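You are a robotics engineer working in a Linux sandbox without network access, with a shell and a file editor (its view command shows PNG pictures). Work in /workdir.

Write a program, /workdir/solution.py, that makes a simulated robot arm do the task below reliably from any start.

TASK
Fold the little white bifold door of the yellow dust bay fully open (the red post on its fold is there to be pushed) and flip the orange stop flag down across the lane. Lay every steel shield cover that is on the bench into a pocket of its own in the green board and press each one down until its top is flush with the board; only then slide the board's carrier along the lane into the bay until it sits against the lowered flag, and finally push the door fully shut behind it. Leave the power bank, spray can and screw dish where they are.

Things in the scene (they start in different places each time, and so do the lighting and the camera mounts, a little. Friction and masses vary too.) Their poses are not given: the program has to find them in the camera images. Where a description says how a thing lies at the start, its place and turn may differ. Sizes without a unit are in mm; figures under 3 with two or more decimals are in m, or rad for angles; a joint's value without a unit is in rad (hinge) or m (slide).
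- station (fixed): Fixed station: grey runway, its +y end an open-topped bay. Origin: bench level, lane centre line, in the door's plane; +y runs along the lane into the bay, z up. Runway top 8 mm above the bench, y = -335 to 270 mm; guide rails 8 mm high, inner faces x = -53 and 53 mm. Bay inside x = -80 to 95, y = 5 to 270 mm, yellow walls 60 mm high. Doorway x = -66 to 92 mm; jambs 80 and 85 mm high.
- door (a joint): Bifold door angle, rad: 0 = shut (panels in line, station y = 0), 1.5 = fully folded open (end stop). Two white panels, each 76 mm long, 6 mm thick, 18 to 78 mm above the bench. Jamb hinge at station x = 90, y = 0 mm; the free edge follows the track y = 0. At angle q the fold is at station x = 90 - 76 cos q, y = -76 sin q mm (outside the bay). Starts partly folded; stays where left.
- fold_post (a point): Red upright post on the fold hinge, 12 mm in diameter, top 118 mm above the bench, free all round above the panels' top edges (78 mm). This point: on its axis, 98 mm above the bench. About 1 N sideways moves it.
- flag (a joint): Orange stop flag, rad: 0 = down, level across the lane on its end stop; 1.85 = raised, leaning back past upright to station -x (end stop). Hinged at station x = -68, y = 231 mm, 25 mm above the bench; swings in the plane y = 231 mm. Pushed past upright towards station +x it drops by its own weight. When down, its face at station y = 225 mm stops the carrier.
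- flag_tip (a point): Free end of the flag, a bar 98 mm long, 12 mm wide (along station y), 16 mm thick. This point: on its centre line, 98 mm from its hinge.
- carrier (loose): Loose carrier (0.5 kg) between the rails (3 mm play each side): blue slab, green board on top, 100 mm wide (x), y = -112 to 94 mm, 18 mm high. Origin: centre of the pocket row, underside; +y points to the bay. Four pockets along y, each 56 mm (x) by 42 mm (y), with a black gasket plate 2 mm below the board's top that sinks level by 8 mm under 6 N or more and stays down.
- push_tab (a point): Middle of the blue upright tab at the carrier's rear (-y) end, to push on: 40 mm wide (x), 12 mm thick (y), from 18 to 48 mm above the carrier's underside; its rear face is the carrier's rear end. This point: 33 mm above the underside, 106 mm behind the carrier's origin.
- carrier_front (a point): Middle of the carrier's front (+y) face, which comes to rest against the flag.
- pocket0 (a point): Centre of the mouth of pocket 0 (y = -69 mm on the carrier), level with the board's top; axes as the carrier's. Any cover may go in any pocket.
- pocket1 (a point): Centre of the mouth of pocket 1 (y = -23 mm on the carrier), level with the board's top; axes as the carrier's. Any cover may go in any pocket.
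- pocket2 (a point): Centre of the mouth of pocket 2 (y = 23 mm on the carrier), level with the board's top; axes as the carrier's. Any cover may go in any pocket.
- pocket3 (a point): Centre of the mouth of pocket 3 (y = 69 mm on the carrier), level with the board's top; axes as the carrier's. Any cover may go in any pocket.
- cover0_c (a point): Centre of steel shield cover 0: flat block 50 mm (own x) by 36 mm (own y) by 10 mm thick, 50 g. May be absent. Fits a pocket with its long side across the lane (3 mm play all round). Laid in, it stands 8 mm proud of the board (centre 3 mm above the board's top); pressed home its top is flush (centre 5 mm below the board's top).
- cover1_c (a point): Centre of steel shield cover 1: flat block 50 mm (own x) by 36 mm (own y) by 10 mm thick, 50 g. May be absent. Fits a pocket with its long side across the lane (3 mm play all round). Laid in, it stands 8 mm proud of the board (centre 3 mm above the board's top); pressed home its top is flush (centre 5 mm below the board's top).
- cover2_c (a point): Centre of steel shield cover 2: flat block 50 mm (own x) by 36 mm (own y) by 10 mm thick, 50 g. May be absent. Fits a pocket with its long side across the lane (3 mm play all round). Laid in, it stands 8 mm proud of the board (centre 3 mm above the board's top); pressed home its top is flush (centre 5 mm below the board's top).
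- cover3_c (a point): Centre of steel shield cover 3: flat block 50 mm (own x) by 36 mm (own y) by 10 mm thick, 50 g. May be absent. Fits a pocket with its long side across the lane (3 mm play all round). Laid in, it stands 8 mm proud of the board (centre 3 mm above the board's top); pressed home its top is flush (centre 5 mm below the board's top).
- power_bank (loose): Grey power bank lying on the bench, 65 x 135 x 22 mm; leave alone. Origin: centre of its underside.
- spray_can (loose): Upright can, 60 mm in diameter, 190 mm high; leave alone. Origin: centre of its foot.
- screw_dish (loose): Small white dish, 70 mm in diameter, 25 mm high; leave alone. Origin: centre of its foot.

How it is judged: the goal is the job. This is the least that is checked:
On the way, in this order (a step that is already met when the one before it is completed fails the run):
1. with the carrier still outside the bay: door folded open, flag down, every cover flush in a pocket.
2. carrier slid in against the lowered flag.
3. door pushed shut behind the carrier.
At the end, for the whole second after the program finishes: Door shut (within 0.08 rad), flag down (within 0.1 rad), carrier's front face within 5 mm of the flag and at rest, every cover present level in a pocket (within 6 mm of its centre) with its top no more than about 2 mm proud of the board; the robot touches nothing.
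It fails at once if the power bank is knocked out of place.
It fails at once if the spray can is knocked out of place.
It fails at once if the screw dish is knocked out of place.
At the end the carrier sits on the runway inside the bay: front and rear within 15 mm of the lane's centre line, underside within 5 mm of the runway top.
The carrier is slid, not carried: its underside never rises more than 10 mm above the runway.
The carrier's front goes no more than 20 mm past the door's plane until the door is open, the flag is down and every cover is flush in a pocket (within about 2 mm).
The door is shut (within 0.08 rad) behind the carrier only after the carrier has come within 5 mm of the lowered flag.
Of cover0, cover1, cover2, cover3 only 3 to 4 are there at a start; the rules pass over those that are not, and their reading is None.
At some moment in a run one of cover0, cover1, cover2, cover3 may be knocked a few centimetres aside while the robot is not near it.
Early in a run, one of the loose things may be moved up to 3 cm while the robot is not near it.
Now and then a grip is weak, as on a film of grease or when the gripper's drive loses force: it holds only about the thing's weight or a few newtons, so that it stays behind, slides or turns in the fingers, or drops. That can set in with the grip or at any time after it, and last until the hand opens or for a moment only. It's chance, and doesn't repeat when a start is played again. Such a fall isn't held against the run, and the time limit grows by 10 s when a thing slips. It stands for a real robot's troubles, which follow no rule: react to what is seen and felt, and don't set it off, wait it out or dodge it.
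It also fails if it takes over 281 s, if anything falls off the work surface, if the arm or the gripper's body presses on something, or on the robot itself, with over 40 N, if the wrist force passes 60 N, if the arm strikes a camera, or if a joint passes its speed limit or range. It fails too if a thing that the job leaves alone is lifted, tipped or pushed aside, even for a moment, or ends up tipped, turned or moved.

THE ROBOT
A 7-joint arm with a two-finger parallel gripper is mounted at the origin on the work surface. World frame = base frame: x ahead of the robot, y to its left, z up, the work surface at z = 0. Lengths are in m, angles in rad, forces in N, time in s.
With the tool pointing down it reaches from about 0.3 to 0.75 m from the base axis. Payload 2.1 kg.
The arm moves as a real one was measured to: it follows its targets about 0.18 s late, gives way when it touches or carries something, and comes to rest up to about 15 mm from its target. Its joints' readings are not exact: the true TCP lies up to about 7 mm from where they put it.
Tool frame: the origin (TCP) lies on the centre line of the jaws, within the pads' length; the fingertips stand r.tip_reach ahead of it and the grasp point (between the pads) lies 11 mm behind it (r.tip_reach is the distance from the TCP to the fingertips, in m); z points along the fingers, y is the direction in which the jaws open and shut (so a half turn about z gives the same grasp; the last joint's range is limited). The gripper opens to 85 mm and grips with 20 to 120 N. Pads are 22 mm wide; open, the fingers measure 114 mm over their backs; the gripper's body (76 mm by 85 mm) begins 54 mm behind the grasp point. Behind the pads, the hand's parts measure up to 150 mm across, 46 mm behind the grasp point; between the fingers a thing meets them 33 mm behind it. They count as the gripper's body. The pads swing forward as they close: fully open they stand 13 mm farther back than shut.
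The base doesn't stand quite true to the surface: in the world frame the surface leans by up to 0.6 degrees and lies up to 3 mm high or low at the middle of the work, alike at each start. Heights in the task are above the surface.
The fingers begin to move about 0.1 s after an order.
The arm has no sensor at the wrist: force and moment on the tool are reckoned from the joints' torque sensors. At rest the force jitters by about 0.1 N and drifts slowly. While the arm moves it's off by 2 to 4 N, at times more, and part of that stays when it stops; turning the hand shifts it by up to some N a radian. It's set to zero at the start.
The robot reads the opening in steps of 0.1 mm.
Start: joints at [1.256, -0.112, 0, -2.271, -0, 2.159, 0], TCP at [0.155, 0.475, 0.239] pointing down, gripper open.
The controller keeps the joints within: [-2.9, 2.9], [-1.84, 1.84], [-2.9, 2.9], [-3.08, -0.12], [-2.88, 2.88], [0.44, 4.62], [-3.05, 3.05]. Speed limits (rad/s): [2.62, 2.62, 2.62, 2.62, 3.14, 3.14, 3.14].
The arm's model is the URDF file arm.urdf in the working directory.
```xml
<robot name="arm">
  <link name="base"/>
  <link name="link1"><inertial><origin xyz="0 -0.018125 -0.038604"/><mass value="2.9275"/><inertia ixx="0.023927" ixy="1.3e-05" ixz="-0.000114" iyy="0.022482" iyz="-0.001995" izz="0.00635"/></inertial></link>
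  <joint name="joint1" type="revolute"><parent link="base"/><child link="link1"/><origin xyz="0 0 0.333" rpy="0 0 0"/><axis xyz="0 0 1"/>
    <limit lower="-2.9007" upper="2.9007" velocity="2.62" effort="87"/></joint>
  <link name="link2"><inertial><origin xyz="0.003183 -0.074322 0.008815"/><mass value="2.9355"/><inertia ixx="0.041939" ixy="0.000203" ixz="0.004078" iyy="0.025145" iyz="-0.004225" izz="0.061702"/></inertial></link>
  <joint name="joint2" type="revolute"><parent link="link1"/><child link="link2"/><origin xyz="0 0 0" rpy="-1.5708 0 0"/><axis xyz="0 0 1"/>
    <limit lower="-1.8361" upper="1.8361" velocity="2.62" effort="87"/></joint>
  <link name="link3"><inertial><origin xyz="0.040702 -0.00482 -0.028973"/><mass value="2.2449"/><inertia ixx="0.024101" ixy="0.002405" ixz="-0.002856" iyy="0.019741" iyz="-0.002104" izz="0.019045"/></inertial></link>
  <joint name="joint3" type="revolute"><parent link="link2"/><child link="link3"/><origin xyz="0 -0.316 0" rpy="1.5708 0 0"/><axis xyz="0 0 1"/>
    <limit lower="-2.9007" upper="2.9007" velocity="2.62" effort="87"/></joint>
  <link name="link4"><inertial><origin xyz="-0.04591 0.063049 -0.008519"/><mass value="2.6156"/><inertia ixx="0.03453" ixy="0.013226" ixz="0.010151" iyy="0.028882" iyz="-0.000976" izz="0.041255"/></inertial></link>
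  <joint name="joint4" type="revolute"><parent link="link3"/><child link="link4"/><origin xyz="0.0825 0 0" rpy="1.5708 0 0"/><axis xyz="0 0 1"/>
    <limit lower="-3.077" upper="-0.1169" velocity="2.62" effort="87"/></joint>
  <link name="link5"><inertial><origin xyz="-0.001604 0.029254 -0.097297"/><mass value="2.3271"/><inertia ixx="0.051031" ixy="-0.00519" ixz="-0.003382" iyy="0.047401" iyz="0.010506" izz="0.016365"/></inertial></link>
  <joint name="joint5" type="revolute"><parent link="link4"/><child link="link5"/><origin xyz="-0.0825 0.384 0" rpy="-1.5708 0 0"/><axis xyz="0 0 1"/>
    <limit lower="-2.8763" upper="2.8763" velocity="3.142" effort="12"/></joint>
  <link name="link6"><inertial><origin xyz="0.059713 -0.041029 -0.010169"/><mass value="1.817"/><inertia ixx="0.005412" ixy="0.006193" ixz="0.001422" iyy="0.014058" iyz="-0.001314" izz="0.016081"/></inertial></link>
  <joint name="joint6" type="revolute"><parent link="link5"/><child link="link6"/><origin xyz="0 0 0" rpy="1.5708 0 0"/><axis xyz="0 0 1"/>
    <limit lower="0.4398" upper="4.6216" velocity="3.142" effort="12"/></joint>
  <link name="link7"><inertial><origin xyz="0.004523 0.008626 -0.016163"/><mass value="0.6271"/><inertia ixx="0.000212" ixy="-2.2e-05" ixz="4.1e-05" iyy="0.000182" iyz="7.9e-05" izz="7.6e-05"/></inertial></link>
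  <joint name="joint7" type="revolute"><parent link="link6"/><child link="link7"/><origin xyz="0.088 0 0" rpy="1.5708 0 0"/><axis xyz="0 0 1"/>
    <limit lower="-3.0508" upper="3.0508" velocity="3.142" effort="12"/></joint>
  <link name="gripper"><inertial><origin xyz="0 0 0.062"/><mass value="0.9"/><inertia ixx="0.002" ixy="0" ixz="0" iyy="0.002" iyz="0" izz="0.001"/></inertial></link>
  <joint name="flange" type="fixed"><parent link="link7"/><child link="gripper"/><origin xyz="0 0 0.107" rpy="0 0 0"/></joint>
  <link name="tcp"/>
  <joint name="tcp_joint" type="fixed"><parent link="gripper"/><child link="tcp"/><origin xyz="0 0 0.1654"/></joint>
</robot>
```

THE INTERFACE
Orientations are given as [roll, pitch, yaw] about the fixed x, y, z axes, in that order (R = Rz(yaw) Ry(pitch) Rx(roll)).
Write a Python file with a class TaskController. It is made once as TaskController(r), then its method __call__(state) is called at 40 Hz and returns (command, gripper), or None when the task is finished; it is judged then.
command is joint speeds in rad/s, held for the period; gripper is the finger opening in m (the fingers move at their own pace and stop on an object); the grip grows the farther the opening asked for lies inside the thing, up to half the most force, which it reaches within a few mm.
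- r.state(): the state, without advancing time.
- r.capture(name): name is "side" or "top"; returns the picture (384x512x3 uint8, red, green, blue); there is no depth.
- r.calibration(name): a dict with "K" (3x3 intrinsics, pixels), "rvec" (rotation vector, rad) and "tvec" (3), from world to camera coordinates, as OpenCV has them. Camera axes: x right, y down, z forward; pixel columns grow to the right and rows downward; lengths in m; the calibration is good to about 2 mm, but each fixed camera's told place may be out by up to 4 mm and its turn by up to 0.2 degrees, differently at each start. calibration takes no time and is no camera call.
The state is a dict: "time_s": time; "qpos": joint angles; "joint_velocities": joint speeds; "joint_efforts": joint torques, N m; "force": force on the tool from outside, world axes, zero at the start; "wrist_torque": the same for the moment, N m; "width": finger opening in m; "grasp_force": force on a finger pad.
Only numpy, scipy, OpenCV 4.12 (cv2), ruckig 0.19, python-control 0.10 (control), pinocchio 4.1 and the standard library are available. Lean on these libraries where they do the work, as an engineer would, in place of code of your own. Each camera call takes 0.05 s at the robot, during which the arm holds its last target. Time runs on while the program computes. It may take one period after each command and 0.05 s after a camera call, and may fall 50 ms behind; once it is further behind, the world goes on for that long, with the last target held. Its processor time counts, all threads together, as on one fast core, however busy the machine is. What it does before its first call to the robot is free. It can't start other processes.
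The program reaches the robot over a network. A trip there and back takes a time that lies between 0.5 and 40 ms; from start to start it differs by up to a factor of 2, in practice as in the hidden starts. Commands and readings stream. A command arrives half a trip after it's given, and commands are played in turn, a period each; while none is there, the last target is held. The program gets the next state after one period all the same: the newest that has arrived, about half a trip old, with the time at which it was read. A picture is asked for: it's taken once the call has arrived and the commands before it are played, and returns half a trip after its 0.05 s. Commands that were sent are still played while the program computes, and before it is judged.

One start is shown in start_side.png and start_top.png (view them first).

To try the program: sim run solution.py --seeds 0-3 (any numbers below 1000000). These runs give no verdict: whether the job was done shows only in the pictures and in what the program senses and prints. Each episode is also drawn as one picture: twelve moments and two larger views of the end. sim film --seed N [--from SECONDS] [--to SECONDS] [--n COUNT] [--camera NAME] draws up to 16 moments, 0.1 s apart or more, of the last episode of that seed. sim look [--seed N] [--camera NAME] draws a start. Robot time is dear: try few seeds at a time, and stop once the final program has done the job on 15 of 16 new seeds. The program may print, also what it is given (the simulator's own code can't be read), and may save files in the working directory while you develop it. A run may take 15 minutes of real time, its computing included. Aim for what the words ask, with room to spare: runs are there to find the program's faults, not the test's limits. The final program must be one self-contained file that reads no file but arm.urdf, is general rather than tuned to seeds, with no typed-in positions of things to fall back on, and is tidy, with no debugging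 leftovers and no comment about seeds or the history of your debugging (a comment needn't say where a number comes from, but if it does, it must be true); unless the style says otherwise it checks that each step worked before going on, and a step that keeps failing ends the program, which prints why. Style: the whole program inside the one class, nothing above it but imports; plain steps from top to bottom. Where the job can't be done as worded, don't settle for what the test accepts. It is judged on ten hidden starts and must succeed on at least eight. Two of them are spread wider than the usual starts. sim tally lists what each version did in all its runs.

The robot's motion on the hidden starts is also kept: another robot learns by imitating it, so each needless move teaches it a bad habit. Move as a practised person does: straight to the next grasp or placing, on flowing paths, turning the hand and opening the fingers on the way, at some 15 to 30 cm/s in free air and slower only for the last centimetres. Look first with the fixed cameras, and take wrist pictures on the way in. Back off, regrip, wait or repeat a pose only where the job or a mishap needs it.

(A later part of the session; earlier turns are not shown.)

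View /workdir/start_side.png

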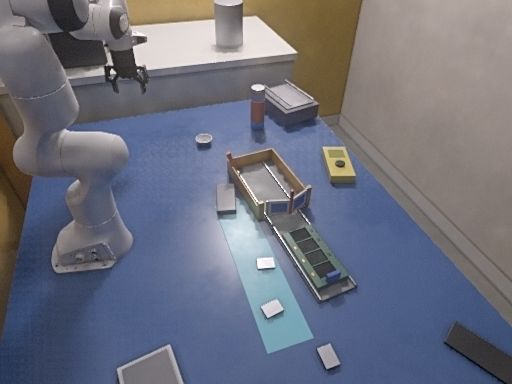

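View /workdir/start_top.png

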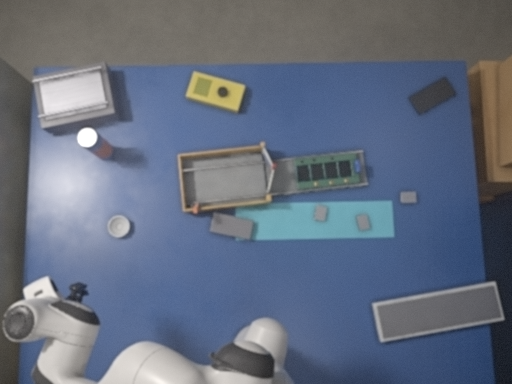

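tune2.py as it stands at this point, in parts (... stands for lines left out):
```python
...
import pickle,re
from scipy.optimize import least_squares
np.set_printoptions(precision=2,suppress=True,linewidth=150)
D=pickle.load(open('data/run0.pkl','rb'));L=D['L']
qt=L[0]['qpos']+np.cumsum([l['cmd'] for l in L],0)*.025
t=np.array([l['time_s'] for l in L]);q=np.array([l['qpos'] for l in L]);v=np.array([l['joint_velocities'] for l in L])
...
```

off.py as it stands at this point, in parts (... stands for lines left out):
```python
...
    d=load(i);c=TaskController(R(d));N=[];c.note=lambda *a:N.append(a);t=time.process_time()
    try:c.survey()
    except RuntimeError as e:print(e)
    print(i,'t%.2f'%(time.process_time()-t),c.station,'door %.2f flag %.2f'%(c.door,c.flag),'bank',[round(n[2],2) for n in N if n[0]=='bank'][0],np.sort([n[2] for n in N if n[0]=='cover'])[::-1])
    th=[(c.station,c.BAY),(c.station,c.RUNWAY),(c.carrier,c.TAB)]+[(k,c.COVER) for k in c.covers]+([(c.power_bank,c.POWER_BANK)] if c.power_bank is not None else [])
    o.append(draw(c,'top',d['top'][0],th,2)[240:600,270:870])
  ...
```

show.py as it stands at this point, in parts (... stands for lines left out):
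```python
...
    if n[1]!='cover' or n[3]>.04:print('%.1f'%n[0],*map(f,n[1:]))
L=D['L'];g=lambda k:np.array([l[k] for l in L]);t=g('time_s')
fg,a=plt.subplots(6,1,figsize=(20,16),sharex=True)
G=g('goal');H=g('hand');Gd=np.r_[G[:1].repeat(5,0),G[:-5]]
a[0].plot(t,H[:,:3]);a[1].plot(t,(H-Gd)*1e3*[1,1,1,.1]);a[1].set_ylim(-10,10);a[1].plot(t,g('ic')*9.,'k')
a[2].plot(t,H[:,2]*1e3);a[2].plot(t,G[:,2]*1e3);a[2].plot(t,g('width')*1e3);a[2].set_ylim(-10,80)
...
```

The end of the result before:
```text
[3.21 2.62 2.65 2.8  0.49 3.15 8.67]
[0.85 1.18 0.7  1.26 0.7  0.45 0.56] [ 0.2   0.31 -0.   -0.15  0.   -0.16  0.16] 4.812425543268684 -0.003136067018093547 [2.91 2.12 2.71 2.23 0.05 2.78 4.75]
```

```bash
cd /workdir; cat > tune3.py <<'E'
from armsim import *
import pickle
np.set_printoptions(precision=2,suppress=True,linewidth=150)
D=pickle.load(open('data/run0.pkl','rb'));L=D['L'];src=open('solution.py').read()
class R:
    tip_reach=.008
    def state(s):return L[0]
    def calibration(s,n):return D['cal'][n]
def run(subs):
    s=src
    for a,b in subs: assert a in s,a; s=s.replace(a,b)
    ns={};exec(s,ns);out=[]
    for dl in(4.5,5.1):
        c=ns['TaskController'](R());A=Arm(L[0]['qpos'],delay=dl,arm=0);E=[];G=[];C=[]
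        for l in L:
            c.goal=l['goal'];c.offset=l['off'];c.state={'qpos':A.q};u=c.track();C.append(u);G.append(fk(c.planned[0]));E.append(fk(A.q)-G[-1]);A.step(c.target)
        E=np.linalg.norm(E,axis=1)*1e3;V=np.r_[0,np.linalg.norm(np.diff(G,axis=0),axis=1)*40];k=V<.03
        out+=[E.mean(),E.max(),E[k].mean(),np.percentile(E[k],97),np.abs(np.diff(C,axis=0)).mean()*100]
    return np.array(out)
from multiprocessing import Pool
V=[[],[('q = self.planned[-2]','q = self.planned[-3]'),('DELAY = 6','DELAY = 7'),('(self.planned[-1] - self.planned[-3])','(self.planned[-2] - self.planned[-4])')],
[('np.hanning(17)','np.hanning(17)'),('0.3 * error','0.0 * error')],[('/ 0.02, -0.3, 0.3','/ 0.01, -0.5, 0.5')],[('0.9 * self.FR','1.0 * self.FR')],[('1.2 * self.DT','0.6 * self.DT')],
[('q = self.planned[-2]','q = self.planned[-3]'),('DELAY = 6','DELAY = 7'),('(self.planned[-1] - self.planned[-3])','(self.planned[-2] - self.planned[-4])'),('(speed + 3 * corr','((self.planned[-1]-self.planned[-2])/self.DT + 3 * corr')],
[('(speed + 3 * corr','((self.planned[-1]-self.planned[-2])/self.DT + 3 * corr')]]
for v,r in zip(V,Pool(4).map(run,V)):print(r,[b for a,b in v])
E
python tune3.py
```

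```text
[1.35 5.14 0.6  1.65 1.89 1.06 3.84 0.71 1.97 1.92] []
[1.2  4.29 0.6  2.   1.74 0.87 3.61 0.67 2.39 1.76] ['q = self.planned[-3]', 'DELAY = 7', '(self.planned[-2] - self.planned[-4])']
[1.57 5.7  0.74 1.73 1.87 1.04 3.84 0.73 2.03 1.85] ['np.hanning(17)', '0.0 * error']
[1.25 4.8  0.51 1.44 2.27 0.89 3.01 0.59 1.47 2.29] ['/ 0.01, -0.5, 0.5']
[1.57 5.98 0.72 1.71 2.21 1.19 3.93 0.83 1.84 2.29] ['1.0 * self.FR']
[1.34 5.11 0.58 1.56 1.89 1.04 3.71 0.69 1.94 1.92] ['0.6 * self.DT']
[1.11 3.49 0.55 1.33 1.71 0.67 2.41 0.57 1.64 1.69] ['q = self.planned[-3]', 'DELAY = 7', '(self.planned[-2] - self.planned[-4])', '((self.planned[-1]-self.planned[-2])/self.DT + 3 * corr']
[1.31 5.08 0.57 1.55 1.9  1.   3.58 0.68 1.7  1.91] ['((self.planned[-1]-self.planned[-2])/self.DT + 3 * corr']
```

```bash
cd /workdir; python - <<'E'
from ed import *
rep('q = self.planned[-2]','q = self.planned[-3]','DELAY = 6','DELAY = 7',
'''        speed = (self.planned[-1] - self.planned[-3]) / (2 * self.DT)
''','''        speed = (self.planned[-2] - self.planned[-4]) / (2 * self.DT)
        next_speed = (self.planned[-1] - self.planned[-2]) / self.DT
''','np.clip((speed + 3 * correction) / 0.02, -0.3, 0.3)','np.clip((next_speed + 3 * correction) / 0.015, -0.35, 0.35)',
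'the periods from a command to its reading','the periods from a goal to its reading',
'import pinocchio as pin\n','import pinocchio as pin\nfrom scipy.optimize import linprog\n',
'    TAB = (','    RAILS = ((-0.060, -0.053, -0.335, 0.270, 0.016), (0.053, 0.060, -0.335, 0.270, 0.016))\n    BOARD = (-0.050, 0.050, -0.112, 0.094, 0.026)\n    TAB = (',
'RUNWAY = (-0.060, 0.060, -0.335, 0.0, 0.016)','RUNWAY = (-0.060, 0.060, -0.335, 0.0, 0.008)',
'for shape in (self.RUNWAY, self.BAY, self.JAMB, self.OPEN_DOOR)]','for shape in (*self.RAILS, self.BAY, self.JAMB, self.OPEN_DOOR)]',
'things += [(self.carrier, self.TAB)] + [(c, self.COVER) for c in self.covers if c is not cover]','things += [(self.carrier, self.BOARD), (self.carrier, self.TAB)]\n        things += [(c, self.COVER) for c in self.covers if c is not cover]',
'self.outline(self.RUNWAY, 0.012)','self.outline((*self.RUNWAY[:4], self.RAILS[0][4]), 0.012)',
'after > max(0.55, before + 0.02)','after > max(0.6, before + 0.07)',
'self.marks), 0.015)]','self.marks))]','[:900]','[:1200]',
'''        self.blockers.append((pin.SE3(pin.rpy.rpyToMatrix(0, 0, hand[3]), hand[:3]).inverse(),
                              self.hand_boxes(self.state["width"])))''','''        self.blockers.append((pin.SE3(pin.rpy.rpyToMatrix(0, 0, hand[3]), hand[:3]).inverse(),
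                              self.hand_boxes(self.state["width"] + 0.004)))''',
'''        self.marks = np.c_[marks, strength][strongest]
''','''        self.marks = np.c_[marks, strength][strongest]
        gaskets = self.world(self.carrier, np.array([[(0, y, self.BOARD_TOP) for y in self.POCKET_Y]]))
        self.gasket_shade = self.sample("top", "shade", gaskets).max()
''',
'''            pose, score = self.fit_block(self.COVER, guess, 0, (0.004, 0.004, 0.26), (3, 3, 6))
            self.note("cover", pose, score)
            if score > 0.07:
''','''            pose, score = self.fit_block(self.outline(self.COVER, 0.006), guess, (0.004, 0.004, 0.26), (3, 3, 6))
            self.note("cover", pose, score, self.fit_block(dish, pose, (0.004, 0.004, 0), (5, 5, 0))[1])
            if score > 0.08 and score > self.fit_block(dish, pose, (0.004, 0.004, 0), (5, 5, 0))[1]:
''',
'''        found = []
        for guess in self.grey''','''        dish = np.array([(0.034 * np.cos(a), 0.034 * np.sin(a), 0.025, -np.cos(a), -np.sin(a), k // 6)
                         for k, a in enumerate(np.arange(24) * np.pi / 12)])
        found = []
        for guess in self.grey''',
'fits = [self.fit_block(self.POWER_BANK, g, 0, (0.009, 0.009, 0.2), (4, 4, 8)) for g in guesses]','fits = [self.fit_block(self.outline(self.POWER_BANK, 0.014), guess, (0.009, 0.009, 0.2), (4, 4, 8))\n                for guess in guesses]',
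'def fit_block(self, shape, guess, base, steps, counts):','def fit_block(self, edges, guess, steps, counts):',
'''Fits a grey block lying at height `base`. Scores''','Fits a grey thing\'s outline. Scores',
'''        edges = self.outline(shape, (shape[1] + shape[3]) / 7) + [0, 0, base, 0, 0, 0]
''','',
'''+ 0.004 * np.linalg.norm(cover[:2] - self.goal[:2]))''','''+ 0.004 * np.linalg.norm(cover[:2] - self.goal[:2]) + 0.0005 * grasp["turning"])''',
'''        yaw = min(yaws, key=lambda a: abs(a - self.goal[3]) + 1.1 * abs(a - self.carrier[2] - turn))
''','''        turning, yaw = min((abs(a - self.goal[3]) + 1.1 * abs(a - self.carrier[2] - turn), a) for a in yaws)
''',
'''        return {"pose": pose, "across": across, "turn": turn, "shift": shift, "open": across + 2 * margin}''',
'''        return {"pose": pose, "across": across, "open": across + 2 * margin, "shift": shift,
                "turn": turn, "turning": turning}''',
'''        self.cover_count = len(self.covers)
''','''        self.cover_count = len(self.covers)
        self.free_spot = None
''',
)
fn('seat_covers','''
    def seat_covers(self):
        mishaps = 0
        self.find_remaining_covers()
        while len(self.filled) < self.cover_count:
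            pocket, cover, grasp = self.choose_cover()
            self.covers = [c for c in self.covers if c is not cover]
            if not cover[3]:
                self.free_spot = cover
            if ((yield from self.pick(cover, grasp)) and (yield from self.lay(grasp, pocket))
                    and (yield from self.press_flush(pocket))):
                self.look()
                self.find_remaining_covers()
                if self.covers or len(self.filled) == self.cover_count:
                    continue
            mishaps += 1
            if mishaps > 7:
                raise RuntimeError("a cover keeps failing to go into its pocket")
            yield from self.recover()
''')
fn('find_remaining_covers','''
    def find_remaining_covers(self):
        if len(self.filled) < self.cover_count:
            self.follow_carrier()
            self.find_loose_things()

    def recover(self):
        """After a mishap: finds the stray cover, and presses it home or takes it off the station."""
        for _ in range(4):
            lost_at = self.hand()
            yield from self.rise(0.11)
            yield from self.settle()
            self.look()
            self.find_remaining_covers()
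            if len(self.covers) + len(self.filled) >= self.cover_count:
                return
            aside = self.pose(self.station, -0.10, 0.13, 0.17)
            aside[3] = self.goal[3]
            yield from self.move((self.above(self.goal, 0.15), self.FAST), (aside, self.FAST))
            yield from self.settle()
            self.look()
            self.find_remaining_covers()
            if len(self.covers) + len(self.filled) >= self.cover_count:
                return
            stray, slope = self.find_cover_on_station()
            self.note("stray", stray, slope, lost_at)
            x, y = self.local(self.carrier, stray[:2])
            pocket = int(np.abs(y - np.array(self.POCKET_Y)).argmin())
            if max(abs(x), abs(y - self.POCKET_Y[pocket])) < 0.0035 and abs(np.sin(stray[2] - self.carrier[2])) < 0.1:
                over = self.pose(self.pocket(pocket), 0, 0, self.BOARD_TOP + 0.015, np.pi / 2)
                yield from self.move((self.above(over, 0.11), self.FAST, 0.0), (over, self.NEAR))
                if (yield from self.press_flush(pocket)):
                    return
            elif np.linalg.norm(slope) < 0.08:
                self.covers = [stray]
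                return
            else:
                yield from self.take_leaning_cover(stray, slope)
        raise RuntimeError("a stray cover cannot be retrieved")

    def take_leaning_cover(self, cover, slope):
        """Grips a leaning cover by its more level pair of sides and lays it flat on the bench."""
        across = 0.050 if abs(slope[0]) < abs(slope[1]) else 0.036
        grasp = max((self.grasp(cover, across, 0.012, shift) for shift in (0, -0.006, 0.006)),
                    key=lambda grasp: self.clearance(grasp, cover) - 0.1 * abs(grasp["shift"]))
        if (yield from self.pick(cover, grasp, leaning=True)):
            yield from self.set_down(grasp)

    def set_down(self, grasp):
        """Puts the held cover back where the last one was taken from the bench."""
        spot = self.grasp(self.free_spot, grasp["across"], 0.006, 0)["pose"]
        height = max(self.travel_height(spot), self.travel_height(self.goal)) + 0.01
        yield from self.rise(height, (self.above(spot, height), self.FAST), (self.above(spot, 0.03), self.NEAR),
                             (self.above(spot, -0.004), self.TOUCH), feel=((0, 0, -1), 3.5))
        self.opening = grasp["across"] + 0.014
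        yield from self.wait(0.3)
''')
fn('rise','''
    def rise(self, z, *legs, **guards):
        return (yield from self.move((self.above(self.goal, max(z, self.goal[2])), 0.2), *legs, **guards))
''')
fn('pick','''
    def pick(self, cover, grasp, leaning=False):
        """Straddles the cover and grips its upper half. The first time, feels for the bench's height."""
        def at(tips, width):
            return self.above(grasp["pose"], cover[3] + tips - self.tips_drawn_back(width))
        wide, across = grasp["open"], grasp["across"]
        height = max(self.travel_height(cover), self.travel_height(self.goal))
        legs = [(self.above(grasp["pose"], height), self.FAST, wide), (at(0.024, wide), self.NEAR)]
        if self.bench_felt:
            legs += [(at(0.001 if leaning else self.GRIP_HEIGHT, wide), 0.04)]
        else:
            legs += [(at(0.012, wide), 0.06), (at(-0.014, wide), self.TOUCH)]
        touched = yield from self.rise(height - 0.015, *legs, feel=((0, 0, -1), 4.0))
        tips = self.hand()[2] - at(0, wide)[2]
        self.note("touch", touched, tips, self.offset[2], self.hand(), grasp)
        if not self.bench_felt and touched and tips < 0.008:
            self.shift_frame((0, 0, tips))
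            self.bench_felt = True
        elif not self.bench_felt or touched and tips > 0.007 and not leaning:
            print("The fingers did not get down beside the cover.")
            return False

        # The tips swing down as they close, so the hand rises to keep them level.
        tips = max(tips + 0.001, 0.003) if leaning and touched else self.GRIP_HEIGHT
        self.in_contact = False
        yield from self.move(*[(at(tips, width), 0.05, width) for width in np.linspace(wide, across + 0.006, 4)[1:]],
                             (at(tips, across), 0.05))
        self.opening = across - 0.012
        yield from self.wait(0.125)
        grasp["z"] = self.hand()[2] - cover[3] + 0.0012    # squeezing draws the cover further out
        yield from self.wait(0.15)
        self.note("grip", grasp["z"], self.hand()[2], self.state["width"], self.state["grasp_force"])
        if self.holding(grasp) or leaning and self.state["width"] > across - 0.006:
            return True
        print("The fingers missed the cover.")
        self.opening = wide
        yield from self.wait(0.3)
        return False
''')
fn('lay','''
    def lay(self, grasp, pocket):
        """Carries the cover over its pocket, lines it up by the side camera and sets it in."""
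        on_rim = self.BOARD_TOP + grasp["z"]
        hover = self.pose(self.pocket(pocket), 0, 0, on_rim + self.HOVER, grasp["turn"])
        hover = self.pose(hover[[0, 1, 3]], grasp["shift"], 0, hover[2])
        height = max(self.travel_height(self.goal), self.travel_height(hover))
        yield from self.rise(height - 0.01, (self.above(hover, height), self.FAST), (hover, 0.11),
                             until=lambda: not self.holding(grasp))
        for _ in range(3):
            yield from self.settle()
            if not self.holding(grasp):
                print("The cover slipped out of the fingers.")
                return False
            self.look("side")
            self.follow_carrier()
            seen = self.find_held_cover(grasp, self.hand())
            # The jaws centre the cover, so along them it shows where the hand really is.
            jaws = np.array([-np.sin(self.goal[3]), np.cos(self.goal[3]), 0])
            self.shift_frame(jaws * (jaws[:2] @ (self.hand()[:2] - seen[:2])))
            aim = self.hand() + np.r_[self.pocket(pocket)[:2] - seen[:2], 0, 0]
            aim[3] = self.carrier[2] + grasp["turn"]
            self.note("aim", pocket, aim - self.hand(), self.offset.copy())
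            self.in_contact = False
            yield from self.move((self.above(aim, on_rim + 0.004), 0.025), (self.above(aim, on_rim - 0.012), 0.016),
                                 feel=((0, 0, -1), 3.0))
            touched = self.hand()
            yield from self.bear_down(9.0)
            self.note("lay", touched - self.above(aim, on_rim), self.hand() - self.above(aim, on_rim))
            depth, sunk = on_rim - self.hand()[2], touched[2] - self.hand()[2]
            yield from self.ease_off()
            if depth > 0.0035 or depth > 0.001 and sunk > 0.0012:
                self.opening = grasp["across"] + 0.008
                yield from self.wait(0.1)
                self.in_contact = False
                yield from self.move((self.above(self.goal, self.BOARD_TOP + 0.012), 0.1))
                return True
            print("The cover stands on the pocket's rim.")
            yield from self.move((self.above(self.goal, max(on_rim, self.goal[2]) + 0.005), 0.05))
        yield from self.set_down(grasp)
        return False
''')
fn('press_flush','''
    def press_flush(self, pocket):
        """Shuts the fingers above the cover and presses it down to the board's level."""
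        self.opening = 0.0
        yield from self.wait(0.2)
        yield from self.move((self.above(self.goal, self.BOARD_TOP - 0.008), self.TOUCH), feel=((0, 0, -1), 3.0))
        touched = self.hand()[2]
        yield from self.bear_down(14.0)
        proud = self.hand()[2] - self.BOARD_TOP
        self.note("press", touched - self.BOARD_TOP, proud)
        yield from self.ease_off()
        if abs(proud) > 0.0035:
            print(f"The pressing fingers stop {proud * 1000:.0f} mm above the board.")
            return False
        self.filled.append(pocket)
        return True
''')
rep('''    def find_held_cover(''','''    def find_cover_on_station(self):
        """Finds a cover that lies on the runway, a rail or the board. Returns it and its slopes."""
        edges = self.outline(self.COVER, 0.007)
        sides = edges[:, 5:] == np.arange(4)
        sides = sides / sides.sum(0)
        inside = np.array([(x, y, 0.010) for x in np.linspace(-0.019, 0.019, 5) for y in np.linspace(-0.012, 0.012, 4)])

        def score(poses, base):
            raised = edges + [0, 0, base, 0, 0, 0]
            strength = (np.abs(self.contrast("top", "shade", raised, poses, 0.003))
                        + np.maximum(self.contrast("top", "grey", raised, poses, 0.005), 0)) @ sides
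            top = self.sample("top", "shade", self.placed(inside + [0, 0, base], poses))
            total = np.sort(strength) @ [0.6, 0.4, 0.2, 0.1] - 2 * top.std(1)
            total -= top.mean(1) < self.gasket_shade + 0.25
            for k in self.filled:
                total -= ((np.linalg.norm(poses[:, :2] - self.pocket(k)[:2], axis=1) < 0.012)
                          & (np.abs(np.sin(poses[:, 2] - self.carrier[2])) < 0.25))
            return total
        poses = np.array([self.pose(self.station, x, y, 0, yaw)[[0, 1, 3]] for x in np.arange(-0.09, 0.091, 0.004)
                          for y in np.arange(-0.365, 0.0, 0.004) for yaw in [0]])
        poses = [poses + [0, 0, yaw] for yaw in np.arange(0, np.pi, np.pi / 16)]
        scores = np.concatenate([score(p, 0.015) for p in poses])
        fits = []
        for guess in np.vstack(poses)[np.argsort(-scores)[:8]]:
            base = self.resting_plane(guess)[0]
            fits.append(self.best_pose(lambda p: score(p, base), guess, (0.002, 0.002, 0.08), (2, 2, 2)))
        pose, best = max(fits, key=lambda fit: fit[1])
        self.note("onstation", pose, best)
        if best < 0.02:
            raise RuntimeError("a cover is nowhere to be seen")
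        base, *slope = self.resting_plane(pose)
        return np.r_[pose, base], np.array(slope)

    def resting_plane(self, pose):
        """Height and slopes of a cover's underside: the lowest plane that clears what is under it."""
        own = np.array([(x, y, 0) for x in np.linspace(-0.024, 0.024, 13) for y in np.linspace(-0.017, 0.017, 10)])
        xy = self.world(pose, own)[:, :2]
        things = [(self.station, shape) for shape in (self.RUNWAY, *self.RAILS)] + [(self.carrier, self.BOARD)]
        ground = np.max([shape[4] * (self.distance(frame, shape, xy) < 0) for frame, shape in things], 0)
        return linprog([1, 0, 0], -np.c_[np.ones(len(own)), own[:, :2]], -ground, bounds=(None, None)).x

    def find_held_cover(''',
'''        c, s = np.cos(poses[:, 2:3]), np.sin(poses[:, 2:3])
        x, y = np.concatenate([edges[:, :2] + k * reach * edges[:, 3:5] for k in (1, -1)]).T
        z = np.tile(edges[:, 2], 2) + 0 * c
        values = self.sample(name, layer, np.stack([poses[:, :1] + c * x - s * y, poses[:, 1:2] + s * x + c * y, z], -1))
''','''        step = reach * np.c_[edges[:, 3:5], np.zeros(len(edges))]
        values = self.sample(name, layer, self.placed(np.vstack([edges[:, :3] + step, edges[:, :3] - step]), poses))
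''','''    @staticmethod
    def above(''','''    @staticmethod
    def placed(points, poses):
        """A thing's points in the world, for each of many poses."""
        x, y, z = points.T
        c, s = np.cos(poses[:, 2:3]), np.sin(poses[:, 2:3])
        return np.stack([poses[:, :1] + c * x - s * y, poses[:, 1:2] + s * x + c * y, z + 0 * c], -1)

    @staticmethod
    def above(''')
E
sed -i "s/np.sort(\[n\[2\] for n in N if n\[0\]=='cover'\])\[::-1\]/[(round(float(n[2]),2),round(float(n[3]),2)) for n in N if n[0]=='cover' and n[2]>.04]/" off.py; sed -i 's/G\[:1\].repeat(5,0),G\[:-5\]/G[:1].repeat(7,0),G[:-7]/' show.py
python off.py 0 20; bash go.sh 1; python show.py 1; python held.py 1
```

View /workdir/pics/a.png

View /workdir/pics/b.png

```text
0 t0.84 [ 0.548  0.102 -0.105] door 0.43 flag 1.85 bank 0.25 [(0.39, -0.06), (0.23, 0.1), (0.27, -0.05), (0.05, 0.3), (0.23, -0.03)]
1 t0.78 [0.552 0.089 0.08 ] door 0.27 flag 1.85 bank 0.25 [(0.55, -0.11), (0.51, -0.03), (0.22, -0.01), (0.19, 0.05), (0.11, 0.42)]
2 t0.80 [ 0.614 -0.04  -0.091] door 0.27 flag 1.90 bank 0.22 [(0.32, -0.02), (0.26, -0.01), (0.29, -0.0), (0.23, -0.14)]
3 t0.79 [0.591 0.08  0.009] door 0.23 flag 1.85 bank 0.33 [(0.39, -0.14), (0.38, -0.07), (0.33, -0.02), (0.32, -0.05)]
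4 t0.69 [ 0.579  0.105 -0.093] door 0.31 flag 1.85 bank 0.24 [(0.42, 0.0), (0.08, 0.37), (0.22, 0.03), (0.22, 0.03)]
5 t0.81 [ 0.564 -0.005 -0.055] door 0.49 flag 1.90 bank 0.24 [(0.41, 0.01), (0.21, 0.07), (0.17, 0.03), (0.16, 0.05), (0.09, 0.25)]
6 t0.76 [ 0.499  0.083 -0.028] door 0.25 flag 1.85 bank 0.34 [(0.47, -0.05), (0.23, -0.03), (0.23, 0.06), (0.07, 0.34), (0.07, 0.34)]
7 t0.75 [ 0.564  0.151 -0.062] door 0.42 flag 1.85 bank 0.27 [(0.28, -0.0), (0.27, -0.09), (0.19, 0.04), (0.27, 0.04)]
8 t0.76 [0.542 0.012 0.048] door 0.41 flag 1.90 bank 0.2 [(0.25, -0.03), (0.25, 0.01), (0.21, 0.06), (0.21, 0.05)]
9 t0.78 [ 0.594 -0.041  0.045] door 0.51 flag 1.90 bank 0.25 [(0.29, -0.03), (0.22, 0.05), (0.23, 0.06), (0.43, -0.07), (0.05, 0.13)]
10 t0.54 [ 0.605 -0.083 -0.081] door 0.33 flag 1.85 bank 0.19 [(0.3, -0.01), (0.22, 0.05), (0.16, 0.04), (0.16, 0.04), (0.13, 0.3)]
11 t0.62 [ 0.609  0.093 -0.105] door 0.27 flag 1.85 bank 0.22 [(0.48, -0.01), (0.23, -0.02), (0.21, 0.06), (0.22, 0.07)]
12 t0.69 [ 0.602  0.077 -0.073] door 0.33 flag 1.90 bank 0.3 [(0.49, -0.06), (0.21, 0.09), (0.29, -0.04)]
13 t0.78 [ 0.593  0.173 -0.057] door 0.51 flag 1.90 bank 0.19 [(0.54, -0.09), (0.42, -0.06), (0.37, -0.05), (0.3, -0.0)]
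14 t0.79 [0.587 0.138 0.064] door 0.27 flag 1.85 bank 0.3 [(0.25, -0.09), (0.42, -0.05), (0.42, -0.03), (0.29, 0.02)]
15 t0.75 [ 0.581  0.029 -0.101] door 0.29 flag 1.90 bank 0.28 [(0.28, -0.02), (0.31, 0.02), (0.05, 0.37), (0.28, 0.01), (0.35, -0.1)]
16 t0.79 [ 0.518  0.095 -0.039] door 0.41 flag 1.90 bank 0.31 [(0.28, -0.0), (0.36, -0.04), (0.04, 0.43), (0.07, 0.44), (0.27, 0.02), (0.24, 0.03)]
17 t0.84 [ 0.595  0.018 -0.036] door 0.34 flag 1.90 bank 0.11 [(0.43, -0.06), (0.24, 0.05), (0.19, 0.01), (0.18, 0.06)]
18 t0.78 [ 0.618  0.013 -0.092] door 0.41 flag 1.85 bank 0.32 [(0.24, 0.0), (0.22, -0.03), (0.47, -0.04), (0.41, -0.03), (0.08, 0.29)]
19 t0.72 [ 0.464 -0.038 -0.092] door 0.33 flag 1.90 bank 0.31 [(0.32, -0.04), (0.29, -0.02), (0.39, -0.04), (0.1, 0.41)]
seed 1: ran (76.78 s, 1.24 s of it while the program computed)
  peaks (forces smoothed over 0.04 s; joint_speed as a share of its limit): {'wrist_N': 17.01, 'joint_speed': 0.56}
  printed:
    The cover stands on the pocket's rim.
    The cover stands on the pocket's rim.
    The cover stands on the pocket's rim.
    Done.
seed 1 drawn, picture: /workdir/pics/film_27_1.png
1 run
0.1 bank [353.5 157.7  87.5] 0.2387
0.1 cover [ 433.  -497.2 -747.5] 0.5463 -0.1153
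0.1 cover [ 303.2 -294.7 1576.2] 0.5121 -0.0322
0.1 cover [ 455.2 -125.7 1413.8] 0.2241 -0.0068
0.1 cover [ 363.5 -209.  1218.8] 0.1917 0.0322
0.1 cover [361.8 368.  -65. ] 0.1119 0.4209
0.1 door 0.2700 1.8500
7.3 door 1.4900 0.0000
7.3 carrier 1200 0.9718 0.9737 [-0.3 -0.  -1.3]
7.3 bank [355.1 159.   62.5] 0.3060
7.3 cover [ 303.  -294.7 1576.3] 0.5265 -0.0404
7.3 cover [ 433.  -497.2 -763.8] 0.5495 -0.1185
7.3 cover [  456.   -126.2 -1413.8] 0.2585 -0.0462
7.3 cover [ 363.7 -209.2 1202.5] 0.2017 0.0307
7.3 cover [  364.2   365.5 -1007.5] 0.0689 0.3963
10.1 touch True -0.0017 0.0000 [ 456.1 -125.7  -10.8  158.4] across=0.0500 open=0.0740 shift=0 turn=1.5708 turning=3.0719 z=-0.0007
11.0 grip -0.0007 0.0016 0.0490 59.4733
13.3 carrier 272 0.8949 0.9007 [ 0.  -0.5 -1.3]
13.3 held [-2.3  2.6  0. ] 46.7508 54
13.3 aim 0 [ 2.9 -3.1  0.  -0.5] [ 2.1  0.2 -1.7]
14.6 lay [ 0.1  0.1 -2.6 -0.3] [ 0.5 -0.  -2.9 -0.3]
15.7 carrier 276 0.8705 0.8835 [-0.1 -0.6  0. ]
15.7 held [0.  5.4 0. ] 38.9094 31
15.7 aim 0 [-1.  -2.4  0.   0.2] [ 1.6  0.1 -1.7]
16.9 lay [-0.6  0.3 -2.6 -0. ] [ 0.4 -0.1 -2.8 -0. ]
17.9 carrier 260 0.7889 0.7940 [-0.1 -0.5  2.5]
17.9 held [-0.3  6.3  0. ] 36.5797 28
17.9 aim 0 [-0.8 -0.8  0.   0. ] [ 1.3  0.1 -1.7]
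19.1 lay [-0.7  0.3 -2.6  0. ] [ 0.1  0.  -2.9  0.1]
24.9 carrier 945 0.9751 0.9762 [-0.2 -0.   1.3]
24.9 bank [355.1 159.   62.5] 0.0000
24.9 cover [ 303.5 -294.2 1592.5] 0.6460 -0.1311
24.9 cover [ 433.2 -497.5 -747.5] 0.5339 -0.0995
24.9 cover [  454.2  -122.7 -1462.5] 0.2758 0.0000
24.9 cover [ 364.8 -207.7 1348.8] 0.2041 0.0582
26.4 touch False 0.0058 -0.0017 [ 454.3 -122.8   -3.3  108.4] across=0.0500 open=0.0740 shift=0 turn=1.5708 turning=1.7512 z=0.0019
27.1 grip 0.0019 0.0035 0.0477 63.6789
29.4 carrier 290 0.9215 0.9274 [-0.1 -0.3  0. ]
29.4 held [-0.7  5.4  0. ] 45.9105 55
29.4 aim 0 [ 1.3 -5.9  0.  -1.4] [ 1.5  0.1 -1.7]
30.9 lay [-0.5 -0.2 -2.7  0.4] [-0.4 -0.2 -5.1  0.2]
33.3 press 0.0049 -0.0010
33.7 carrier 197 0.9408 0.9438 [0.1 0.2 3.8]
33.7 bank [354.6 158.4  62.5] 0.3052
33.7 cover [ 303.2 -294.2 1576.3] 0.6079 -0.1468
33.7 cover [ 432.8 -497.2 -747.5] 0.5431 -0.0224
33.7 cover [  364.5   365.  -1056.2] 0.0682 0.4000
33.7 cover [ 365.5 -208.  1365. ] 0.1949 0.0320
36.6 touch False 0.0059 -0.0017 [ 433.  -496.5   -3.2  824.3] across=0.0500 open=0.0740 shift=0 turn=1.5708 turning=1.7486 z=0.0020
37.3 grip 0.0020 0.0037 0.0473 61.6920
40.1 carrier 155 0.7762 0.8251 [-1.3 -1.4 17.5]
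40.1 held [-0.9 -2.3  0. ] 27.4665 76
40.1 aim 1 [1.1 2.7 0.  2. ] [ 2.6  0.2 -1.7]
41.6 lay [-0.4 -0.2 -5.   0.2] [ 1.4 -0.6 -5.2 -0.2]
44.0 press 0.0074 -0.0007
44.3 carrier 173 0.9050 0.9296 [ 0.6 -0.3  2.5]
44.3 bank [354.6 158.4  62.5] 0.2878
44.3 cover [ 303.2 -294.2 1576.2] 0.6007 -0.0987
44.3 cover [  364.2   365.5 -1007.5] 0.0718 0.3974
44.3 cover [ 365.5 -208.  1365. ] 0.2057 0.0368
47.0 touch False 0.0056 -0.0017 [ 365.4 -208.2   -3.5 -206.7] across=0.0500 open=0.0740 shift=0 turn=1.5708 turning=3.9097 z=0.0018
47.8 grip 0.0018 0.0031 0.0477 62.8411
50.2 carrier 207 0.9045 0.9178 [ 0.6 -0.1  2.5]
50.2 held [0.5 4.3 0. ] 34.9446 77
50.2 aim 2 [-0.  -3.9  0.  -1.1] [ 1.8  0.2 -1.7]
51.6 lay [-0.5 -0.5 -1.9  0.5] [-0.4 -0.5 -4.5  0.3]
54.0 press 0.0054 -0.0005
54.3 carrier 175 0.8831 0.9163 [ 1.3 -0.  -1.3]
54.3 bank [355.1 159.   50. ] 0.2963
54.3 cover [ 303.  -294.7 1560. ] 0.4991 -0.0297
54.3 cover [  364.2   365.5 -1007.5] 0.0727 0.4017
57.2 touch False 0.0055 -0.0017 [ 303.2 -294.3   -3.6  -11. ] across=0.0500 open=0.0740 shift=0 turn=1.5708 turning=3.5002 z=0.0018
58.0 grip 0.0018 0.0032 0.0477 62.4882
60.7 carrier 255 0.8525 0.8829 [ 1.1 -0.2 -1.3]
60.7 held [-0.8  2.4  0. ] 28.7275 92
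60.7 aim 3 [ 0.9 -2.1  0.   0.6] [ 2.4  0.2 -1.7]
62.0 lay [-0.4 -0.4 -1.5 -0.1] [-0.3 -0.4 -4.2 -0.1]
64.3 press 0.0054 -0.0002
70.0 slide True 0.0107
75.2 door 0.0300 0.1000
1 13.3 0.05 [0. 0. 0.] [('held', array([-0.002,  0.003,  0.   ]), np.float32(46.750786), 54)]
1 15.7 0.05 [0. 0. 0.] [('held', array([0.   , 0.005, 0.   ]), np.float32(38.90941), 31)]
1 17.9 0.05 [0. 0. 0.] [('held', array([-0.   ,  0.006,  0.   ]), np.float32(36.57969), 28)]
1 29.4 0.05 [0. 0. 0.] [('held', array([-0.001,  0.005,  0.   ]), np.float32(45.910515), 55)]
1 40.1 0.05 [0. 0. 0.] [('held', array([-0.001, -0.002,  0.   ]), np.float32(27.46646), 76)]
1 50.2 0.05 [0. 0. 0.] [('held', array([0.   , 0.004, 0.   ]), np.float32(34.94456), 77)]
1 60.7 0.05 [0. 0. 0.] [('held', array([-0.001,  0.002,  0.   ]), np.float32(28.727545), 92)]
```

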